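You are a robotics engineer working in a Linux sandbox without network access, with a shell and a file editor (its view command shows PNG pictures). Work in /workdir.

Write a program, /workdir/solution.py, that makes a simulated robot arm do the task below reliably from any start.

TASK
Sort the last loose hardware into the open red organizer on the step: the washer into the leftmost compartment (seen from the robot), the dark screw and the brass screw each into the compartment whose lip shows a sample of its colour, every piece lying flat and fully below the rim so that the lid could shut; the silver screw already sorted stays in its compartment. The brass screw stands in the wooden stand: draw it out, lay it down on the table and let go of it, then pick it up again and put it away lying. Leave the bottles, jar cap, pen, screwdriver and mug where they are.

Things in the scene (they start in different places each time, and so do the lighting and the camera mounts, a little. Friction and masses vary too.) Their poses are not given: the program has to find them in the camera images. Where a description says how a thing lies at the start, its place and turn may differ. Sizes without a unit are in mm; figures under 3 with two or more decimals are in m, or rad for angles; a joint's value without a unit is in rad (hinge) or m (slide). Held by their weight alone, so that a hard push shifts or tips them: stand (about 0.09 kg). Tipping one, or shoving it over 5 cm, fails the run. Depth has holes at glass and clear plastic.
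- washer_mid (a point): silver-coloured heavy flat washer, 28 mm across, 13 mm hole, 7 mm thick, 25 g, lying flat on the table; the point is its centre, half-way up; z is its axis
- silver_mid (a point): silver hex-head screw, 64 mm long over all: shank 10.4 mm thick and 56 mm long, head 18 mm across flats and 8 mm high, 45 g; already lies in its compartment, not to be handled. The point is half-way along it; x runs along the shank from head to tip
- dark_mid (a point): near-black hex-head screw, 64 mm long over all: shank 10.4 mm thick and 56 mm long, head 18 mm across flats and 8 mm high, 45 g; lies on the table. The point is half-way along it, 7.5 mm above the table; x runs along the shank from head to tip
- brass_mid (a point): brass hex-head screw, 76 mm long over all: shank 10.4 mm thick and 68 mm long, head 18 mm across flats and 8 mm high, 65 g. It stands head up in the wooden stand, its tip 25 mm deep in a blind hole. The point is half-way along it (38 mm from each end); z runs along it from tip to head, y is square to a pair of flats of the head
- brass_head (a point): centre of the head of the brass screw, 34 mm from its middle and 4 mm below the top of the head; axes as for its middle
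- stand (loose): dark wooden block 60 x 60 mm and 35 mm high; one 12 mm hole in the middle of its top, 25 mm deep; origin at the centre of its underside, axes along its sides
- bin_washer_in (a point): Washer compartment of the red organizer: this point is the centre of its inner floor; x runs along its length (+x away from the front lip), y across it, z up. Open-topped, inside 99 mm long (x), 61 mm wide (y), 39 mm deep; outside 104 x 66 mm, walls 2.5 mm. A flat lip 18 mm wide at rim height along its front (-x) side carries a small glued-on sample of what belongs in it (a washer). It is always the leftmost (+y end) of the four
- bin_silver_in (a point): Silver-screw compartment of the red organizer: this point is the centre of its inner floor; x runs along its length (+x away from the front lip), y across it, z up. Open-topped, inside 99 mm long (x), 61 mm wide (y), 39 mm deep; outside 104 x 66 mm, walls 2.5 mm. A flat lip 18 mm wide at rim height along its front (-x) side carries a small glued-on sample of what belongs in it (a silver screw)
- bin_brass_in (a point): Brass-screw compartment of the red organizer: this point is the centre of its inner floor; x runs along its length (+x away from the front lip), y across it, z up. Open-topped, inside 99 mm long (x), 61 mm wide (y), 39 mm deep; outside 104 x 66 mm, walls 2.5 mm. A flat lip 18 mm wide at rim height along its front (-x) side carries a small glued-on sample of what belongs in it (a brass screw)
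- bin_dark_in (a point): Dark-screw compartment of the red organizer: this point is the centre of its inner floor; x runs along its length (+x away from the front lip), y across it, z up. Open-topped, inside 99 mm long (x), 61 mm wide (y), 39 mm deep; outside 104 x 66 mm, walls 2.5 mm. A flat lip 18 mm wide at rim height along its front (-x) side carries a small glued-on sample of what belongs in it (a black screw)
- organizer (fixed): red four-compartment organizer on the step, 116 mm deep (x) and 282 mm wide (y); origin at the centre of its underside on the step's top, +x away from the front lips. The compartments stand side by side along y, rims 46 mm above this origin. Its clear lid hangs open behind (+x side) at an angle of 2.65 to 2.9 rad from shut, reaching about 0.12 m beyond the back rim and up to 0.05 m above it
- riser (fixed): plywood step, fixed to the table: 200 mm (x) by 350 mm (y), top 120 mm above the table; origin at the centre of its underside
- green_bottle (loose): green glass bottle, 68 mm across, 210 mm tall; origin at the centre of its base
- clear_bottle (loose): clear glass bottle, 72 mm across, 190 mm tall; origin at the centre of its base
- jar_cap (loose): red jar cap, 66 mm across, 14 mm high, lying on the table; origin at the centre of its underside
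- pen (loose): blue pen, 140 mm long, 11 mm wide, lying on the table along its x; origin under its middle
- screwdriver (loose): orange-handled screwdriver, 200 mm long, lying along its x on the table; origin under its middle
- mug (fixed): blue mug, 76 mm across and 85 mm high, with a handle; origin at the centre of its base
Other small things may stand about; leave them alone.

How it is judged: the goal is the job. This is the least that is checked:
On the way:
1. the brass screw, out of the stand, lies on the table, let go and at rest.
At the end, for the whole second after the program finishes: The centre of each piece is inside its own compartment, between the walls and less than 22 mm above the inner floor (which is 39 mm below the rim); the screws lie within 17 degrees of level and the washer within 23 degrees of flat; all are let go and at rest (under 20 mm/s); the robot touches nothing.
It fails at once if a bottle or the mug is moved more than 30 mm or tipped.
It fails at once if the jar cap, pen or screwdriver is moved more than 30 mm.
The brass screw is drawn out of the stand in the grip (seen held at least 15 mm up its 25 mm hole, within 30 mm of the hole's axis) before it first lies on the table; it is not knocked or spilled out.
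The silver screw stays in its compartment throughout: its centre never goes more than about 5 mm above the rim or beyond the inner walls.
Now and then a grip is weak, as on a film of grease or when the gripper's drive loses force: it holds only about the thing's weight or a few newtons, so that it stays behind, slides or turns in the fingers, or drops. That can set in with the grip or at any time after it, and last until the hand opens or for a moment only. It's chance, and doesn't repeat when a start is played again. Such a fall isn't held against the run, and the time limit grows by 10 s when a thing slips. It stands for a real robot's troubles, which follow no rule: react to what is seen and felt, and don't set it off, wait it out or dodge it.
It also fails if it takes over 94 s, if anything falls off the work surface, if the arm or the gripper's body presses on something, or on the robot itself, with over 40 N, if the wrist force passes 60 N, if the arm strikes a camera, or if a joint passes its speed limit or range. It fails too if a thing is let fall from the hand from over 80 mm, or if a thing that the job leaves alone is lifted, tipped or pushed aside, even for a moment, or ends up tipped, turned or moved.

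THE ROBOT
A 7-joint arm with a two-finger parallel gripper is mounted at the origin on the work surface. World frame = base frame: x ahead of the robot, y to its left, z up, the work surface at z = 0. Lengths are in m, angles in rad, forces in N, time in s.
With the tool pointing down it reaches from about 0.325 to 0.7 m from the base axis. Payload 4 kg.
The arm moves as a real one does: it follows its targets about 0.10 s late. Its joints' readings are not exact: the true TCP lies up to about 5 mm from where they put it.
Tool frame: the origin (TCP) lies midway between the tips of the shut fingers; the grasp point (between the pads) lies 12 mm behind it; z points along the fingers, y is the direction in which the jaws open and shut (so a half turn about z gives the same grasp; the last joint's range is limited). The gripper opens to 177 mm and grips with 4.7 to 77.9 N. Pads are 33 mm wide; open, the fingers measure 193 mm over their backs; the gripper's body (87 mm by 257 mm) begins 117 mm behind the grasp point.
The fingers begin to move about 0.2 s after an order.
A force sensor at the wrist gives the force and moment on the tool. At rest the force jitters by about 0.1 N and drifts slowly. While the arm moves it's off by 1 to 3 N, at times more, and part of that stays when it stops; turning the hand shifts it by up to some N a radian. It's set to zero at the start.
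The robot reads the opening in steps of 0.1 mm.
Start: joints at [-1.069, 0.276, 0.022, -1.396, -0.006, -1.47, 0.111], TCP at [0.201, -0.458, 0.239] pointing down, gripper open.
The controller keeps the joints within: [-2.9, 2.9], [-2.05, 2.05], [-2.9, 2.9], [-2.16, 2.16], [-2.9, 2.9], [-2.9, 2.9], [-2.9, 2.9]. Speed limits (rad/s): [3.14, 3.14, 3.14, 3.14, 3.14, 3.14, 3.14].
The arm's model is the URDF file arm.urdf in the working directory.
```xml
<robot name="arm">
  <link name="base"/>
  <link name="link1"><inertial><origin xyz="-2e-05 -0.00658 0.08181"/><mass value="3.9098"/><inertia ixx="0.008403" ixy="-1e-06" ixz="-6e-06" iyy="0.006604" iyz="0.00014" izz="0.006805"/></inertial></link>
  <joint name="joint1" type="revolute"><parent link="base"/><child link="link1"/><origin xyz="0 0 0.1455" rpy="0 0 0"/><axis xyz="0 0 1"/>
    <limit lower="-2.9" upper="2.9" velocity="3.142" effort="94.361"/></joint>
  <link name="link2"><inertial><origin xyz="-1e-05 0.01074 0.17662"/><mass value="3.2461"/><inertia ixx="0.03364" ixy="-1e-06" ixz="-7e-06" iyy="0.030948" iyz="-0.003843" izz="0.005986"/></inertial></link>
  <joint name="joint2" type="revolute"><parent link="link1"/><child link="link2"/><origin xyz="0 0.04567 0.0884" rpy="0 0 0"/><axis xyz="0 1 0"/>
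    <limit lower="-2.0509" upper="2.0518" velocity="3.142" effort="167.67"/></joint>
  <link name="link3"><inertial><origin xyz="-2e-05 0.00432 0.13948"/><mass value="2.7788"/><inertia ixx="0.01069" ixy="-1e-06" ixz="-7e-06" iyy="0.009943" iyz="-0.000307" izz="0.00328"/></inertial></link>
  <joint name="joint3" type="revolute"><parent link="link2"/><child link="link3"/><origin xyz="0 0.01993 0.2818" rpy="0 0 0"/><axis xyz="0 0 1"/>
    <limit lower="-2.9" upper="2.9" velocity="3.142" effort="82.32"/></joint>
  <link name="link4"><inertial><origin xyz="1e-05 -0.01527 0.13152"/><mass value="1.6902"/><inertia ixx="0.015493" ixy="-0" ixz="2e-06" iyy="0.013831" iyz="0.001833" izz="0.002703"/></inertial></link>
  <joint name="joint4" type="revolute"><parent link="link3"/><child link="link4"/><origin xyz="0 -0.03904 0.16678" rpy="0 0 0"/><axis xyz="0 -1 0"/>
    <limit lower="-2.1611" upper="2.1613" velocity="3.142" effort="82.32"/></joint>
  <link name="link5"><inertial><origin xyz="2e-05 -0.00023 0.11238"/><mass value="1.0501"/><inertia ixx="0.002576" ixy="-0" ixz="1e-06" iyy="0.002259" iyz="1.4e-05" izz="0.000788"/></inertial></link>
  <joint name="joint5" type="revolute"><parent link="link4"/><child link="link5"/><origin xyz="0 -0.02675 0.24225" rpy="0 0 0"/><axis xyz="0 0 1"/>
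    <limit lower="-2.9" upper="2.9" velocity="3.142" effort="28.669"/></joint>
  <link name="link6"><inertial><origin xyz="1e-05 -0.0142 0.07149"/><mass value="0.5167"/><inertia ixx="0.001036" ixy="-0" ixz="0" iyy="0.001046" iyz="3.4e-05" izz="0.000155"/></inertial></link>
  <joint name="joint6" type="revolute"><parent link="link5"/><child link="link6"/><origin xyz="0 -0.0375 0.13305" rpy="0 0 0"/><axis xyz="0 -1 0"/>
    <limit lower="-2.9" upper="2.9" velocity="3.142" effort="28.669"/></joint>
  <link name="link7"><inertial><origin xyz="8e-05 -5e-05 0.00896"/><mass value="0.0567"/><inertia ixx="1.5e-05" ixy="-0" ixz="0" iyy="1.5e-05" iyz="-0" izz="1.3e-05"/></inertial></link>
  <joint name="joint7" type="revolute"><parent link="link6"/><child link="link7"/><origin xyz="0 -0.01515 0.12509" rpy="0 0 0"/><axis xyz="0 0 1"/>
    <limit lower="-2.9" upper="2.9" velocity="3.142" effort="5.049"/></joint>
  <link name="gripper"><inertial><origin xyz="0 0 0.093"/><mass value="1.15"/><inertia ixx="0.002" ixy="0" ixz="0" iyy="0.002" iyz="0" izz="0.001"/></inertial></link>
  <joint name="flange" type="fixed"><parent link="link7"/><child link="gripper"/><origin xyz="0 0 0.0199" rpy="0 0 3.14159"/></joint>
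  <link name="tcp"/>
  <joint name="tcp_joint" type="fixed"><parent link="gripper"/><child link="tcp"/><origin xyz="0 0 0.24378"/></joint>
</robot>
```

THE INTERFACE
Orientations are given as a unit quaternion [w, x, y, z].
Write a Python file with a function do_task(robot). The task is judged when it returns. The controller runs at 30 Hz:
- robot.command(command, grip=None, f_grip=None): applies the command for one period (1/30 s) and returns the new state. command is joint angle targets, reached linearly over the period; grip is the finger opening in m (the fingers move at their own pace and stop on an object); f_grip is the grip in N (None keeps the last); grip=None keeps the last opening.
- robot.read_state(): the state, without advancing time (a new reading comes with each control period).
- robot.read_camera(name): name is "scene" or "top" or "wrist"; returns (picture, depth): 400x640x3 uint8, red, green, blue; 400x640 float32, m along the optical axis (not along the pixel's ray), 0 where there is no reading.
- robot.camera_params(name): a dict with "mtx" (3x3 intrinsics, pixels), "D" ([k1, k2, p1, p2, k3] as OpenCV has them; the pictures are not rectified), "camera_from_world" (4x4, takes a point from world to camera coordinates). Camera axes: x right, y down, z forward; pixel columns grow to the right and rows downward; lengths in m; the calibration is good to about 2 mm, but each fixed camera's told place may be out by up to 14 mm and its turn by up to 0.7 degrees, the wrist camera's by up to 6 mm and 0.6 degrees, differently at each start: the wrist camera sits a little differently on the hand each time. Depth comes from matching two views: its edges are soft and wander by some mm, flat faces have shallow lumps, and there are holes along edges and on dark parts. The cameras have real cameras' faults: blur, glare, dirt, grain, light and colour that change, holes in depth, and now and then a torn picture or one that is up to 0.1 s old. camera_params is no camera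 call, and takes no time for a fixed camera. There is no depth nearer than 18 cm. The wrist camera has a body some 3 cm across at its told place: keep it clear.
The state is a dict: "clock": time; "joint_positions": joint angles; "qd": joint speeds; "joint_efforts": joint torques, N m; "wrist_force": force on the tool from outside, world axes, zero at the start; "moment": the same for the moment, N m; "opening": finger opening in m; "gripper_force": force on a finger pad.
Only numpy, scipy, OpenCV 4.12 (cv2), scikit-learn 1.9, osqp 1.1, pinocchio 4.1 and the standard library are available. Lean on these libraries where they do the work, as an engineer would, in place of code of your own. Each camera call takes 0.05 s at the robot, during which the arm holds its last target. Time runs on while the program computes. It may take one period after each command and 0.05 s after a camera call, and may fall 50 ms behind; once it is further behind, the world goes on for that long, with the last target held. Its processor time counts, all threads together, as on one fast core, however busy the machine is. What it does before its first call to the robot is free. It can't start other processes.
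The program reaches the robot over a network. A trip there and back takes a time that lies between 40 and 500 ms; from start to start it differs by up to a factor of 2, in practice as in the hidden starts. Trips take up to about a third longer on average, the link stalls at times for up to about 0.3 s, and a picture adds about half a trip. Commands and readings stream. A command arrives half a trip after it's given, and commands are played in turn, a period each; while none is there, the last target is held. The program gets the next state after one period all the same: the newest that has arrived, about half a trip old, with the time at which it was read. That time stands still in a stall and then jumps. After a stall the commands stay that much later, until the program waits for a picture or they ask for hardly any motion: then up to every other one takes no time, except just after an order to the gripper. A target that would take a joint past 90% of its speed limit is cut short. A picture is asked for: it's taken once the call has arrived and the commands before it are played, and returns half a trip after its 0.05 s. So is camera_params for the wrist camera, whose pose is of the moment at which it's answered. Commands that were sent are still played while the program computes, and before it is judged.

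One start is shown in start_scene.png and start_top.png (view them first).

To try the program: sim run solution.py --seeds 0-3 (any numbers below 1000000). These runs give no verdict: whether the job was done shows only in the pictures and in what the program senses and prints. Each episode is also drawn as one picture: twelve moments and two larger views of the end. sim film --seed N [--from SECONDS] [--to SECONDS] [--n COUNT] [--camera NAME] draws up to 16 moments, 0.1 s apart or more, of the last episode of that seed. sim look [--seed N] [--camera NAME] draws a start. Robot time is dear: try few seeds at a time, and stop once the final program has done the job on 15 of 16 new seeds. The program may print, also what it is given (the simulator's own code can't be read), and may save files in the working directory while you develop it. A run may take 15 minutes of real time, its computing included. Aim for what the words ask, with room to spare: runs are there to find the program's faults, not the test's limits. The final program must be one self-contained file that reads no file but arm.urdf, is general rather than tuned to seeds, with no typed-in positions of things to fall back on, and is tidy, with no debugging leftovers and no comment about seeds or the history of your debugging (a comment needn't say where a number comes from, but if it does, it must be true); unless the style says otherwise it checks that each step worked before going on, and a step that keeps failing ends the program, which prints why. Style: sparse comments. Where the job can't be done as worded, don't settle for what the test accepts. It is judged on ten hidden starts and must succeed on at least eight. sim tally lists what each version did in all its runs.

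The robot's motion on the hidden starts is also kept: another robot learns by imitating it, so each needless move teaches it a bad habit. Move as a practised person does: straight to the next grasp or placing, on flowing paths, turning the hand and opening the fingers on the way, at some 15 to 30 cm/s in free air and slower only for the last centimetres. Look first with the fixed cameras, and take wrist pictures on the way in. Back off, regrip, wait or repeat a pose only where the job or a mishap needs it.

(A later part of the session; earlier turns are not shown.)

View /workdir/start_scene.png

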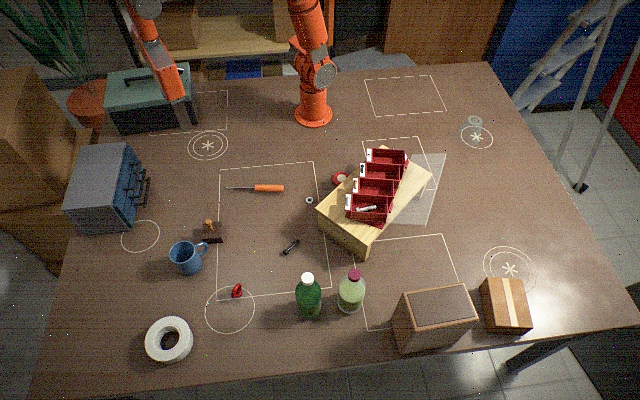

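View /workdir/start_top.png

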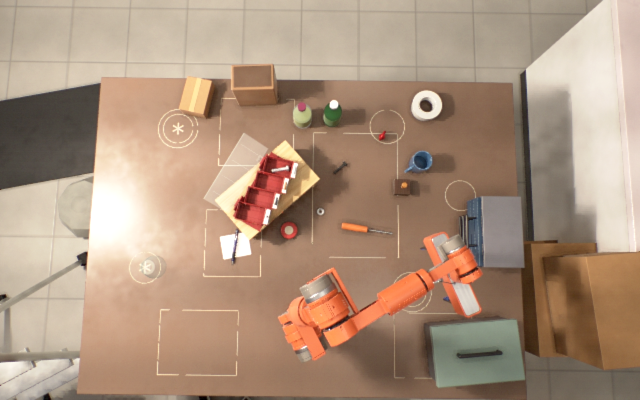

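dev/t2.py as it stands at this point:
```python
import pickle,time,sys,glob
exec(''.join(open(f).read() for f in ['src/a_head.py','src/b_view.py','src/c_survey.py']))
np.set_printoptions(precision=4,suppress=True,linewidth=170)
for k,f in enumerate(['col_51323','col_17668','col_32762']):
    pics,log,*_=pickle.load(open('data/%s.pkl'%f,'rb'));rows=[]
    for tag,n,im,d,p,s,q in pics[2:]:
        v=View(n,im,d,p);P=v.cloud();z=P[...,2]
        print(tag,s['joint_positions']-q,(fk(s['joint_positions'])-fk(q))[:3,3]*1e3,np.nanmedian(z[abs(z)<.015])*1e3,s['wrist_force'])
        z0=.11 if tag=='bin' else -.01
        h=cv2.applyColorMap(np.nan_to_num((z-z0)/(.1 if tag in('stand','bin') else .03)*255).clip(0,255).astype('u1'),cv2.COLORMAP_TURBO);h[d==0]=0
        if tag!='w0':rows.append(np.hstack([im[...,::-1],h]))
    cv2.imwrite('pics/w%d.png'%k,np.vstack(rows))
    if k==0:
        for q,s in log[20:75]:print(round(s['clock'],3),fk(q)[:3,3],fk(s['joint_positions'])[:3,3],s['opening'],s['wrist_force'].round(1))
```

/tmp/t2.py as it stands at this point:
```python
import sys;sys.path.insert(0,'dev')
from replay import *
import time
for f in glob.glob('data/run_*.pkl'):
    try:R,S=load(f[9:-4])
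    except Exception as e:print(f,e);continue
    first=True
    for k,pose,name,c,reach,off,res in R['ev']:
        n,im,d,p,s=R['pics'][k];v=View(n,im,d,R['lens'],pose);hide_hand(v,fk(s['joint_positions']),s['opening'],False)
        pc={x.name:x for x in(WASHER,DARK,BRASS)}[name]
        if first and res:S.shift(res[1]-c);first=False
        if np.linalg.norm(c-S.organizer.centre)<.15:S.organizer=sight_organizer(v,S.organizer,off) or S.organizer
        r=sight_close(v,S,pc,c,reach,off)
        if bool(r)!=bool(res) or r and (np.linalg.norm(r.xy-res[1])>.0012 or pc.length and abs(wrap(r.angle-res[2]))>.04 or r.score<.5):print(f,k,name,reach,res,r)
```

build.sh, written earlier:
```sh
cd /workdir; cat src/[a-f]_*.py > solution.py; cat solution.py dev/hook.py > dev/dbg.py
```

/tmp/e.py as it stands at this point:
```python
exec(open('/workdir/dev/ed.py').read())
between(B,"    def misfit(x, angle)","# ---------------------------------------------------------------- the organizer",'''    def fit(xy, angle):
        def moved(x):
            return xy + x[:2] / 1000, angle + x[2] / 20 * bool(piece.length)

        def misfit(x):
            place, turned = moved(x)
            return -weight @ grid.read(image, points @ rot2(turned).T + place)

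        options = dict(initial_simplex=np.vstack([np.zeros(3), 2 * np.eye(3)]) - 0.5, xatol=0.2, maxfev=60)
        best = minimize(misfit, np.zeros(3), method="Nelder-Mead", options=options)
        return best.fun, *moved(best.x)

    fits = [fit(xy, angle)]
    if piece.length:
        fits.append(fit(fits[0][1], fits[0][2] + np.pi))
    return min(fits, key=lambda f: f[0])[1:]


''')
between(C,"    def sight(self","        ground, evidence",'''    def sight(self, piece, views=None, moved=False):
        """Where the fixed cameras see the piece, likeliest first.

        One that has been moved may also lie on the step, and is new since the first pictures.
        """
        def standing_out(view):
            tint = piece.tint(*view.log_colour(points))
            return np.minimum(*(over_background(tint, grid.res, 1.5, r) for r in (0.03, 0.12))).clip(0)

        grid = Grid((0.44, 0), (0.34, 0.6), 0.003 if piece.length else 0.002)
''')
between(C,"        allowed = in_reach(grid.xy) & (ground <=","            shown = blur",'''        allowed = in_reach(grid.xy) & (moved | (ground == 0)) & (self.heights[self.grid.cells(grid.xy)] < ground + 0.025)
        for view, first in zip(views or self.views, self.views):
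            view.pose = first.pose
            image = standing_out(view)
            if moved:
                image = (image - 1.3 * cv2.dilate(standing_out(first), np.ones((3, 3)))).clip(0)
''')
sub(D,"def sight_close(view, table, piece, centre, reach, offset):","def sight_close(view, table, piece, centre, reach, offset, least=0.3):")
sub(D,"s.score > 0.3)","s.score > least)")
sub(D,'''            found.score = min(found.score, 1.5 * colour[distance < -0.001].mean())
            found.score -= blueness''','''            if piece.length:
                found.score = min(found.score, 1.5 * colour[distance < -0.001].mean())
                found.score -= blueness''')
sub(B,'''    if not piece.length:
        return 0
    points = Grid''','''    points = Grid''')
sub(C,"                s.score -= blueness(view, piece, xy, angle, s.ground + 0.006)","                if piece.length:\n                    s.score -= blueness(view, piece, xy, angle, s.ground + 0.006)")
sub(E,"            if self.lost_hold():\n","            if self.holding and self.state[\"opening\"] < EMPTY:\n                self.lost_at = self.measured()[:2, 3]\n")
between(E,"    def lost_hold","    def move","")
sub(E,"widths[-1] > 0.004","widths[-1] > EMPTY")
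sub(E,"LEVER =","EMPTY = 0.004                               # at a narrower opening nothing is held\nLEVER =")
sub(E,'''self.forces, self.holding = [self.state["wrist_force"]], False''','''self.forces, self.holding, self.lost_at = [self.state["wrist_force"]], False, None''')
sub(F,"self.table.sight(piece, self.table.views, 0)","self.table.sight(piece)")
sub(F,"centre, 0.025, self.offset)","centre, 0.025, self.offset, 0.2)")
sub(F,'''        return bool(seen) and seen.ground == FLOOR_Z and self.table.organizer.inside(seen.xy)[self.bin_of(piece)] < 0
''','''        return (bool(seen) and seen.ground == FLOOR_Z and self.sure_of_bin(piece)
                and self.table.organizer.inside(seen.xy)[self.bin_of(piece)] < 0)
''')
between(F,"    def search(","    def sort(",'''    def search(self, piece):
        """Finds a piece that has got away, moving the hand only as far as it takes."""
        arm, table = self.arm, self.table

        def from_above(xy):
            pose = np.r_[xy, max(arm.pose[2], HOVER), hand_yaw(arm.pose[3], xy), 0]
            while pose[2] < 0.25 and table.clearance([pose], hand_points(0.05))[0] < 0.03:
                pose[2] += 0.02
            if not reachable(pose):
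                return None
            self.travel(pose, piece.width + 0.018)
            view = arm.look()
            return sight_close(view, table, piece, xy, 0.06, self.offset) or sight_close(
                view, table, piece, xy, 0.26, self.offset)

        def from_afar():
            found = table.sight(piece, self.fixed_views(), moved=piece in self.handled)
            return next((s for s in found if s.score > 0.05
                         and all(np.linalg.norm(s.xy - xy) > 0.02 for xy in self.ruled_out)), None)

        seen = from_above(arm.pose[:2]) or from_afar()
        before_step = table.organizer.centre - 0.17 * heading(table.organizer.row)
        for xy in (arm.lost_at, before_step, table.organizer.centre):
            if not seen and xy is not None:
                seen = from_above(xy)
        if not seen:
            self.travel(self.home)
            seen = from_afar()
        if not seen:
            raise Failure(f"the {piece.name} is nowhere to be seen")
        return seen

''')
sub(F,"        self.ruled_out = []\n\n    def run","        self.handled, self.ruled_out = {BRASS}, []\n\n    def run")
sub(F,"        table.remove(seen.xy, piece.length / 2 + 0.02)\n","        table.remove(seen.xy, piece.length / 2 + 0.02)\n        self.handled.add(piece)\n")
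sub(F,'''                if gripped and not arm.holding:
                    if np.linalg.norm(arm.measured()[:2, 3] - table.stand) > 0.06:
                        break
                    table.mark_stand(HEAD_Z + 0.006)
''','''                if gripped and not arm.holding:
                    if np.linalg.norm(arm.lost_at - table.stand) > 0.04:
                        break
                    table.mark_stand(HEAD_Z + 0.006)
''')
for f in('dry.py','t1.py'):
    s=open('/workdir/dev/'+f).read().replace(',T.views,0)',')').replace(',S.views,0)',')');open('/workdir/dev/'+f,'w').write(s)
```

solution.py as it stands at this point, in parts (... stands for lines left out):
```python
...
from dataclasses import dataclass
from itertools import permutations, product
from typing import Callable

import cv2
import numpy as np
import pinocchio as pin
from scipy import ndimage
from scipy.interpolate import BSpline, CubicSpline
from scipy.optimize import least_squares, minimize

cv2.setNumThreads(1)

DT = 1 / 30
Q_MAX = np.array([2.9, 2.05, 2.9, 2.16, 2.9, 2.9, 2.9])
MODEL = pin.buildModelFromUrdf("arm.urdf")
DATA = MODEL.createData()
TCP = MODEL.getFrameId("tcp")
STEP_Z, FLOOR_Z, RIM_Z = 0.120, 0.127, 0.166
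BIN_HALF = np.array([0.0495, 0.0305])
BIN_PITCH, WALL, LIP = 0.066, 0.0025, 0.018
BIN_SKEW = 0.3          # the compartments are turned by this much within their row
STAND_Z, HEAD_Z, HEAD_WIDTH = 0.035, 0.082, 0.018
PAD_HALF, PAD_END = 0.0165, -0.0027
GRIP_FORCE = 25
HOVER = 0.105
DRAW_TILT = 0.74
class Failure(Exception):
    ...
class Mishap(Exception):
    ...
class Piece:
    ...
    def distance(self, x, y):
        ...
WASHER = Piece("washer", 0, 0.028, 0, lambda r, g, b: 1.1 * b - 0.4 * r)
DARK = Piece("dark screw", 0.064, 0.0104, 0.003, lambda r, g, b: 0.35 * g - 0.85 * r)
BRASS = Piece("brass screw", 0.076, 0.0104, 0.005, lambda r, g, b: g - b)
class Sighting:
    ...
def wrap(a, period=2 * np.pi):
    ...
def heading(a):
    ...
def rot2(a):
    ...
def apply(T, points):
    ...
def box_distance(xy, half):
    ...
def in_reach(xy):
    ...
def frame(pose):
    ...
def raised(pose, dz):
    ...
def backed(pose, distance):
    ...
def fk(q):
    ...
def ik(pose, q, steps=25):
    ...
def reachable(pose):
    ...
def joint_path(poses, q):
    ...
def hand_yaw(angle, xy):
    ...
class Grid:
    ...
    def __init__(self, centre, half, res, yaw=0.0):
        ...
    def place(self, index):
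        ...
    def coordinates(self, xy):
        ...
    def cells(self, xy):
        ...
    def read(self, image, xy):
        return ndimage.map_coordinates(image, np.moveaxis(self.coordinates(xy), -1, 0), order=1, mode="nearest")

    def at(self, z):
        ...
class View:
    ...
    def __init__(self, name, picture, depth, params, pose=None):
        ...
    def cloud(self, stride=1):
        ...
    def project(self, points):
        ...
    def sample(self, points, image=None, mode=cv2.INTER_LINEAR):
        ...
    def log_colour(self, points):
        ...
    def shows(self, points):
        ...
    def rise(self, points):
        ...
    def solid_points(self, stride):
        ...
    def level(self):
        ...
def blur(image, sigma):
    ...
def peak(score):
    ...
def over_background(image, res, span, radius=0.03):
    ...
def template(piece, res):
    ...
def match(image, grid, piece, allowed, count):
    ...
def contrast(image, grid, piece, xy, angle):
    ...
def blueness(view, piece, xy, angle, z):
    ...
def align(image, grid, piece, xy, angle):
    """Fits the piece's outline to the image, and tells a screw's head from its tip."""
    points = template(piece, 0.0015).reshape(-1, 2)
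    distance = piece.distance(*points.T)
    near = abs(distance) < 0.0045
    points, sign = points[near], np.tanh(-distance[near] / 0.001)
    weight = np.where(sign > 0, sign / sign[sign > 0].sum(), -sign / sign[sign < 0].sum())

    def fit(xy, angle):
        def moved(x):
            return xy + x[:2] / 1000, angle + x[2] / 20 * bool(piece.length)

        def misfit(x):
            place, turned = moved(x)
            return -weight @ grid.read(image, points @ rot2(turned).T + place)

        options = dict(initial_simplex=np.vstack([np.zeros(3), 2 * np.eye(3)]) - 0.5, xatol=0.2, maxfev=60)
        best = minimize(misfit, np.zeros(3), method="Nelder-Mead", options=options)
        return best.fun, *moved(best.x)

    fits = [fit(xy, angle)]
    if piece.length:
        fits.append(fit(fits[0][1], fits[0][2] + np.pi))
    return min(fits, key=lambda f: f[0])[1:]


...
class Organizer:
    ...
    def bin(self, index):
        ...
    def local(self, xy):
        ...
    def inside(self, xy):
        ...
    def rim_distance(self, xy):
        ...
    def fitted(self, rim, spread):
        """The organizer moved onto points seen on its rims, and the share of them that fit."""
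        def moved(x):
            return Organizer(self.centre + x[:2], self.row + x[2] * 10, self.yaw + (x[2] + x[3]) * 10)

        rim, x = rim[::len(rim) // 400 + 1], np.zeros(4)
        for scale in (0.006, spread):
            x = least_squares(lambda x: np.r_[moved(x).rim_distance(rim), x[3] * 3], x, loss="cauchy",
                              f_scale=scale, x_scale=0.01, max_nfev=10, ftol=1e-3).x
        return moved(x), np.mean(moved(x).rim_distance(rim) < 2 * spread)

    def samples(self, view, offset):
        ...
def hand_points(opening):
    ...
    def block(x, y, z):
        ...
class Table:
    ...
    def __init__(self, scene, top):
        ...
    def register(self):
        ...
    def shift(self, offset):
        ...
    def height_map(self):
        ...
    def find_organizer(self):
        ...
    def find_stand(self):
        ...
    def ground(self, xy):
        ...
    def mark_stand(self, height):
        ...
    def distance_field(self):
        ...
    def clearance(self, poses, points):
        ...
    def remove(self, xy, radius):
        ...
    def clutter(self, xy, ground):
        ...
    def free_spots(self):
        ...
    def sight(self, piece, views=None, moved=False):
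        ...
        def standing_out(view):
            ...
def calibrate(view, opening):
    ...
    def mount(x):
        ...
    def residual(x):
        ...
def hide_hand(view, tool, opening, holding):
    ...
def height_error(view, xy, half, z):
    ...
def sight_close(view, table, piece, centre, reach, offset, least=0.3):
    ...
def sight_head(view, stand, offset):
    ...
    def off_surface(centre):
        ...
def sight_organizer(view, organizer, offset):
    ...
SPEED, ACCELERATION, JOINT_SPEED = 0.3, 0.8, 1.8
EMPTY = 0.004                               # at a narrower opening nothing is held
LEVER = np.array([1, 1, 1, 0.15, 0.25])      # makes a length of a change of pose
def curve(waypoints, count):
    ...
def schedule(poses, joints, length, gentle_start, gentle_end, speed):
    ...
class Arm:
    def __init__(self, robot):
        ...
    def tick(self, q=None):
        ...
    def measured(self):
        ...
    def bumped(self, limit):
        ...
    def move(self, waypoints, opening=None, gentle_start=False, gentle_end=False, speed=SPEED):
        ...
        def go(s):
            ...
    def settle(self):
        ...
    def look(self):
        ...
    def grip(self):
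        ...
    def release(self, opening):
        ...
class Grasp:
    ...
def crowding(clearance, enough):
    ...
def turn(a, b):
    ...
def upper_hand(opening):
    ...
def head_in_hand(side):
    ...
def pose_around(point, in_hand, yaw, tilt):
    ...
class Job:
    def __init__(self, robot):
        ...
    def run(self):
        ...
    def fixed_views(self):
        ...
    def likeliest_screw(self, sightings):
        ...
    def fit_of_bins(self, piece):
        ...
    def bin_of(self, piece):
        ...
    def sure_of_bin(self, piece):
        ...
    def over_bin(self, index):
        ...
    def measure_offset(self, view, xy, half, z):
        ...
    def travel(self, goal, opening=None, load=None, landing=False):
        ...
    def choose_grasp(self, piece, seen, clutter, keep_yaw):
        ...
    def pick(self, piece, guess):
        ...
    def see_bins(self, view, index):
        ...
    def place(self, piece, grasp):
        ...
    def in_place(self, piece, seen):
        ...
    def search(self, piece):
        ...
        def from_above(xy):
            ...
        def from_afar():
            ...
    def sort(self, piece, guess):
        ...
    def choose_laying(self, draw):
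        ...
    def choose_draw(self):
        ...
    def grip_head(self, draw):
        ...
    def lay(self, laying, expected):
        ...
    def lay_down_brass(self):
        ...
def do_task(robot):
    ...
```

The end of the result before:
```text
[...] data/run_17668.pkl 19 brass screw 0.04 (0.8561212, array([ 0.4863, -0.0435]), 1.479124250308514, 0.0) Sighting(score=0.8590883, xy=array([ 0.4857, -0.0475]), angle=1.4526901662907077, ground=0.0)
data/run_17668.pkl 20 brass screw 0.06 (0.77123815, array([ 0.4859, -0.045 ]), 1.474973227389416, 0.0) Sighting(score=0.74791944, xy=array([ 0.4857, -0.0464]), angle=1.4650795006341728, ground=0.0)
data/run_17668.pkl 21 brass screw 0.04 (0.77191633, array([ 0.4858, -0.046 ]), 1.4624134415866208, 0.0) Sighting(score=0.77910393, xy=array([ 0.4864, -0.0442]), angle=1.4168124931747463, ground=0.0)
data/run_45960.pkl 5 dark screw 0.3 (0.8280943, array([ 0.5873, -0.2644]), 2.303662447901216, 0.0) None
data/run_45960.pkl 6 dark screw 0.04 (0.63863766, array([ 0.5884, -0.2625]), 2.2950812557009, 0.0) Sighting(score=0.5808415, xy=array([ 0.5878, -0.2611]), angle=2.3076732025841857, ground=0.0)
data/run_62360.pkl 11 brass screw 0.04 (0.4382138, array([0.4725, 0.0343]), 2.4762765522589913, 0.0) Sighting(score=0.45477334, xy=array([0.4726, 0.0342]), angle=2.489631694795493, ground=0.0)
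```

```bash
cd /workdir; cat > /tmp/e.py <<'E'
exec(open('/workdir/dev/ed.py').read())
between(B,"    def fit(xy, angle)","# ---------------------------------------------------------------- the organizer",'''    ticks = np.arange(-2, 3)
    shifts = np.array(list(product(ticks, ticks)))

    def fit(xy, angle):
        for step in (0.0025, 0.001, 0.0004):
            places = xy + step * shifts @ rot2(angle).T
            angles = angle + ticks * step * 30 if piece.length else [angle]
            scores = [grid.read(image, places[:, None] + points @ rot2(a).T) @ weight for a in angles]
            i, j = peak(np.array(scores))
            xy, angle = places[j], angles[i]
        return scores[i][j], xy, angle

    return max((fit(xy, angle + k * np.pi) for k in range(2 if piece.length else 1)), key=lambda f: f[0])[1:]


''')
sub(B,'''        return ndimage.map_coordinates(image, np.moveaxis(self.coordinates(xy), -1, 0), order=1, mode="nearest")''',
'''        where = np.atleast_3d(self.coordinates(xy)[..., ::-1].reshape(-1, xy.shape[-2], 2)).astype("f4")
        return cv2.remap(image, where, None, cv2.INTER_LINEAR).reshape(xy.shape[:-1])''')
sub(B,"np.atleast_3d(self.coordinates(xy)[..., ::-1].reshape(-1, xy.shape[-2], 2)).astype","self.coordinates(xy)[..., ::-1].reshape(-1, xy.shape[-2], 2).astype")
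sub(B,"template(piece, 0.0015)","template(piece, max(0.0015, 0.8 * grid.res))")
sub(A,"least_squares, minimize","least_squares")
E
python /tmp/e.py; sh dev/build.sh; export OMP_NUM_THREADS=1; python /tmp/t2.py | cut -c1-220;python dev/t1.py 0 40| cut -d']' -f1,3-5 | awk 'NR%3==0'; python dev/replay.py 25907 45960 62360|cut -c1-110
```

View /workdir/pics/c.png

```text
data/run_49362.pkl 10 brass screw 0.04 (0.77224326, array([ 0.4278, -0.2043]), 0.36882067171993893, 0.0) Sighting(score=0.76213163, xy=array([ 0.4267, -0.2052]), angle=3.5083920413889427, ground=0.0)
data/run_45862.pkl 10 dark screw 0.04 (0.5006745, array([ 0.5666, -0.166 ]), 1.1646513278631367, 0.0) Sighting(score=0.48233908, xy=array([ 0.5678, -0.1656]), angle=1.1889969389957473, ground=0.0)
data/run_62547.pkl 8 dark screw 0.025 (0.35060215, array([0.4953, 0.1078]), 4.1028255677037135, 0.127) Sighting(score=0.40583786, xy=array([0.4947, 0.1071]), angle=4.11379020478639, ground=0.127)
data/run_12941.pkl 16 brass screw 0.025 (0.30096287, array([0.5629, 0.2086]), 4.311572433870247, 0.127) None
data/run_32616.pkl 6 dark screw 0.04 (0.775963, array([ 0.4924, -0.0971]), 4.934614996781687, 0.0) Sighting(score=0.75752324, xy=array([ 0.4916, -0.0957]), angle=4.905188368183839, ground=0.0)
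data/run_32616.pkl 12 brass screw 0.025 (0.5116569, array([0.542 , 0.1321]), 4.4622712205611, 0.127) Sighting(score=0.44914085, xy=array([0.5421, 0.132 ]), angle=4.46258959258554, ground=0.127)
data/run_25907.pkl 6 dark screw 0.04 (0.75172526, array([ 0.5444, -0.1671]), 3.1798516800438636, 0.0) Sighting(score=0.5173178, xy=array([ 0.5442, -0.1664]), angle=-0.072, ground=0.0)
data/run_17668.pkl 8 dark screw 0.025 None Sighting(score=0.64224726, xy=array([0.4434, 0.3142]), angle=4.50758959258554, ground=0.127)
data/run_17668.pkl 9 dark screw 0.06 None Sighting(score=0.7007219, xy=array([0.4432, 0.3151]), angle=4.513589592585541, ground=0.127)
data/run_17668.pkl 9 dark screw 0.26 None Sighting(score=0.74441195, xy=array([0.4434, 0.3152]), angle=4.525589592585541, ground=0.127)
data/run_17668.pkl 17 dark screw 0.06 (0.3975066, array([0.4463, 0.3198]), 4.507325106385379, 0.127) Sighting(score=0.741144, xy=array([0.4462, 0.3186]), angle=4.4955895925855405, ground=0.127)
data/run_17668.pkl 19 brass screw 0.04 (0.8561212, array([ 0.4863, -0.0435]), 1.479124250308514, 0.0) Sighting(score=0.8568378, xy=array([ 0.486 , -0.0466]), angle=1.4657963267948966, ground=0.0)
data/run_17668.pkl 20 brass screw 0.06 (0.77123815, array([ 0.4859, -0.045 ]), 1.474973227389416, 0.0) Sighting(score=0.748205, xy=array([ 0.4856, -0.0463]), angle=1.4657963267948966, ground=0.0)
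data/run_45960.pkl 5 dark screw 0.3 (0.8280943, array([ 0.5873, -0.2644]), 2.303662447901216, 0.0) None
data/run_45960.pkl 6 dark screw 0.04 (0.63863766, array([ 0.5884, -0.2625]), 2.2950812557009, 0.0) Sighting(score=0.55579233, xy=array([ 0.588 , -0.2611]), angle=2.302194490192345, ground=0.0)
data/run_62360.pkl 11 brass screw 0.04 (0.4382138, array([0.4725, 0.0343]), 2.4762765522589913, 0.0) Sighting(score=0.4360235, xy=array([0.4726, 0.0342]), angle=2.4739938779914943, ground=0.0)
2 [0.15  0.145 0.28 ] [0.736] [ 0.379 -0.322] [ 0.393  0.046 -0.501
5 [0.156 0.141 0.279] [1.102] [ 0.428 -0.226] [ 0.341  0.039 -0.857
8 [0.144 0.145 0.299] [1.181 0.038] [ 0.432 -0.074] [ 0.466  0.114 -0.008
11 [0.142 0.144 0.232] [0.294] [ 0.452 -0.053] [0.203
14 [0.139 0.14  0.259] [0.747] [ 0.459 -0.211] [ 0.734 -0.777
17 [0.133 0.133 0.269] [1.059] [ 0.396 -0.223] [ 0.454 -0.489 -0.501
20 [0.143 0.14  0.271] [0.898] [ 0.534 -0.084] [ 0.498 -0.527 -0.529
23 [0.162 0.143 0.304] [1.233] [ 0.456 -0.123] [0.292 0.228 0.135
26 [0.173 0.163 0.326] [1.166] [ 0.469 -0.196] [0.465 0.06  0.053
29 [0.165 0.167 0.305] [0.758] [ 0.495 -0.175] [0.485 0.029 0.027
32 [0.146 0.15  0.266] [1.266] [ 0.47  -0.168] [ 0.546 -1.004
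35 [0.145 0.14  0.288] [1.207] [ 0.517 -0.037] [ 0.639  0.021 -0.552
38 [0.155 0.153 0.275] [1.239] [ 0.598 -0.202] [ 0.398 -0.307 -0.376
25907 3 washer 0.04 0.86 (0.86, array([ 0.4395, -0.122 ])) [0.86] [0 0 0 0 0]
25907 5 washer 0.025 0.7 (0.71, array([0.5248, 0.3045])) [0.71] [ 4  0 12 19 51]
25907 6 dark screw 0.04 0.75 (0.52, array([ 0.5442, -0.1664])) [0.52, -0.69] [0 0 0 0 0]
25907 8 dark screw 0.025 0.63 (0.61, array([0.5722, 0.2571])) [0.61] [ 0  0  2 18 34]
25907 10 brass screw 0.04 0.74 (0.75, array([ 0.4734, -0.157 ])) [0.75, -0.94] [0 0 0 0 0]
25907 12 brass screw 0.025 0.57 (0.53, array([0.6217, 0.2132])) [0.53] [ 0  0  4 54 10]
45960 3 washer 0.04 0.99 (0.99, array([ 0.5415, -0.1575])) [0.99] [0 0 0 0 0]
45960 5 washer 0.025 0.92 (0.92, array([0.5093, 0.1458])) [0.92] [ 1  1  7 24 73]
45960 5 dark screw 0.3 0.83 None [] None
45960 6 dark screw 0.04 0.64 (0.56, array([ 0.588 , -0.2611])) [0.56, -0.3] [0 0 0 0 0]
45960 8 dark screw 0.025 0.71 (0.77, array([0.5591, 0.1005])) [0.77] [ 0 18 28 25 14]
45960 10 brass screw 0.04 0.76 (0.76, array([ 0.475 , -0.3265])) [0.76, -0.97] [0 0 0 0 0]
45960 12 brass screw 0.025 0.73 (0.74, array([0.6621, 0.0168])) [0.74] [ 0  0 27 52  6]
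62360 3 washer 0.04 0.99 (0.99, array([ 0.6089, -0.1236])) [0.99] [0 0 0 0 0]
62360 5 washer 0.025 0.8 (0.79, array([0.4434, 0.4216])) [0.79] [ 2  0 18 26 64]
62360 6 dark screw 0.04 0.82 (0.81, array([ 0.5577, -0.0423])) [0.81, -0.94] [0 0 0 0 0]
62360 9 dark screw 0.025 0.62 (0.62, array([0.5285, 0.3188])) [0.62] [ 0  0 29 45 10]
62360 11 brass screw 0.04 0.44 (0.44, array([0.4726, 0.0342])) [0.44, -0.69] [0 0 0 0 0]
62360 13 brass screw 0.025 0.76 (0.76, array([0.5709, 0.2652])) [0.76] [ 0  0  8 70 26]
```

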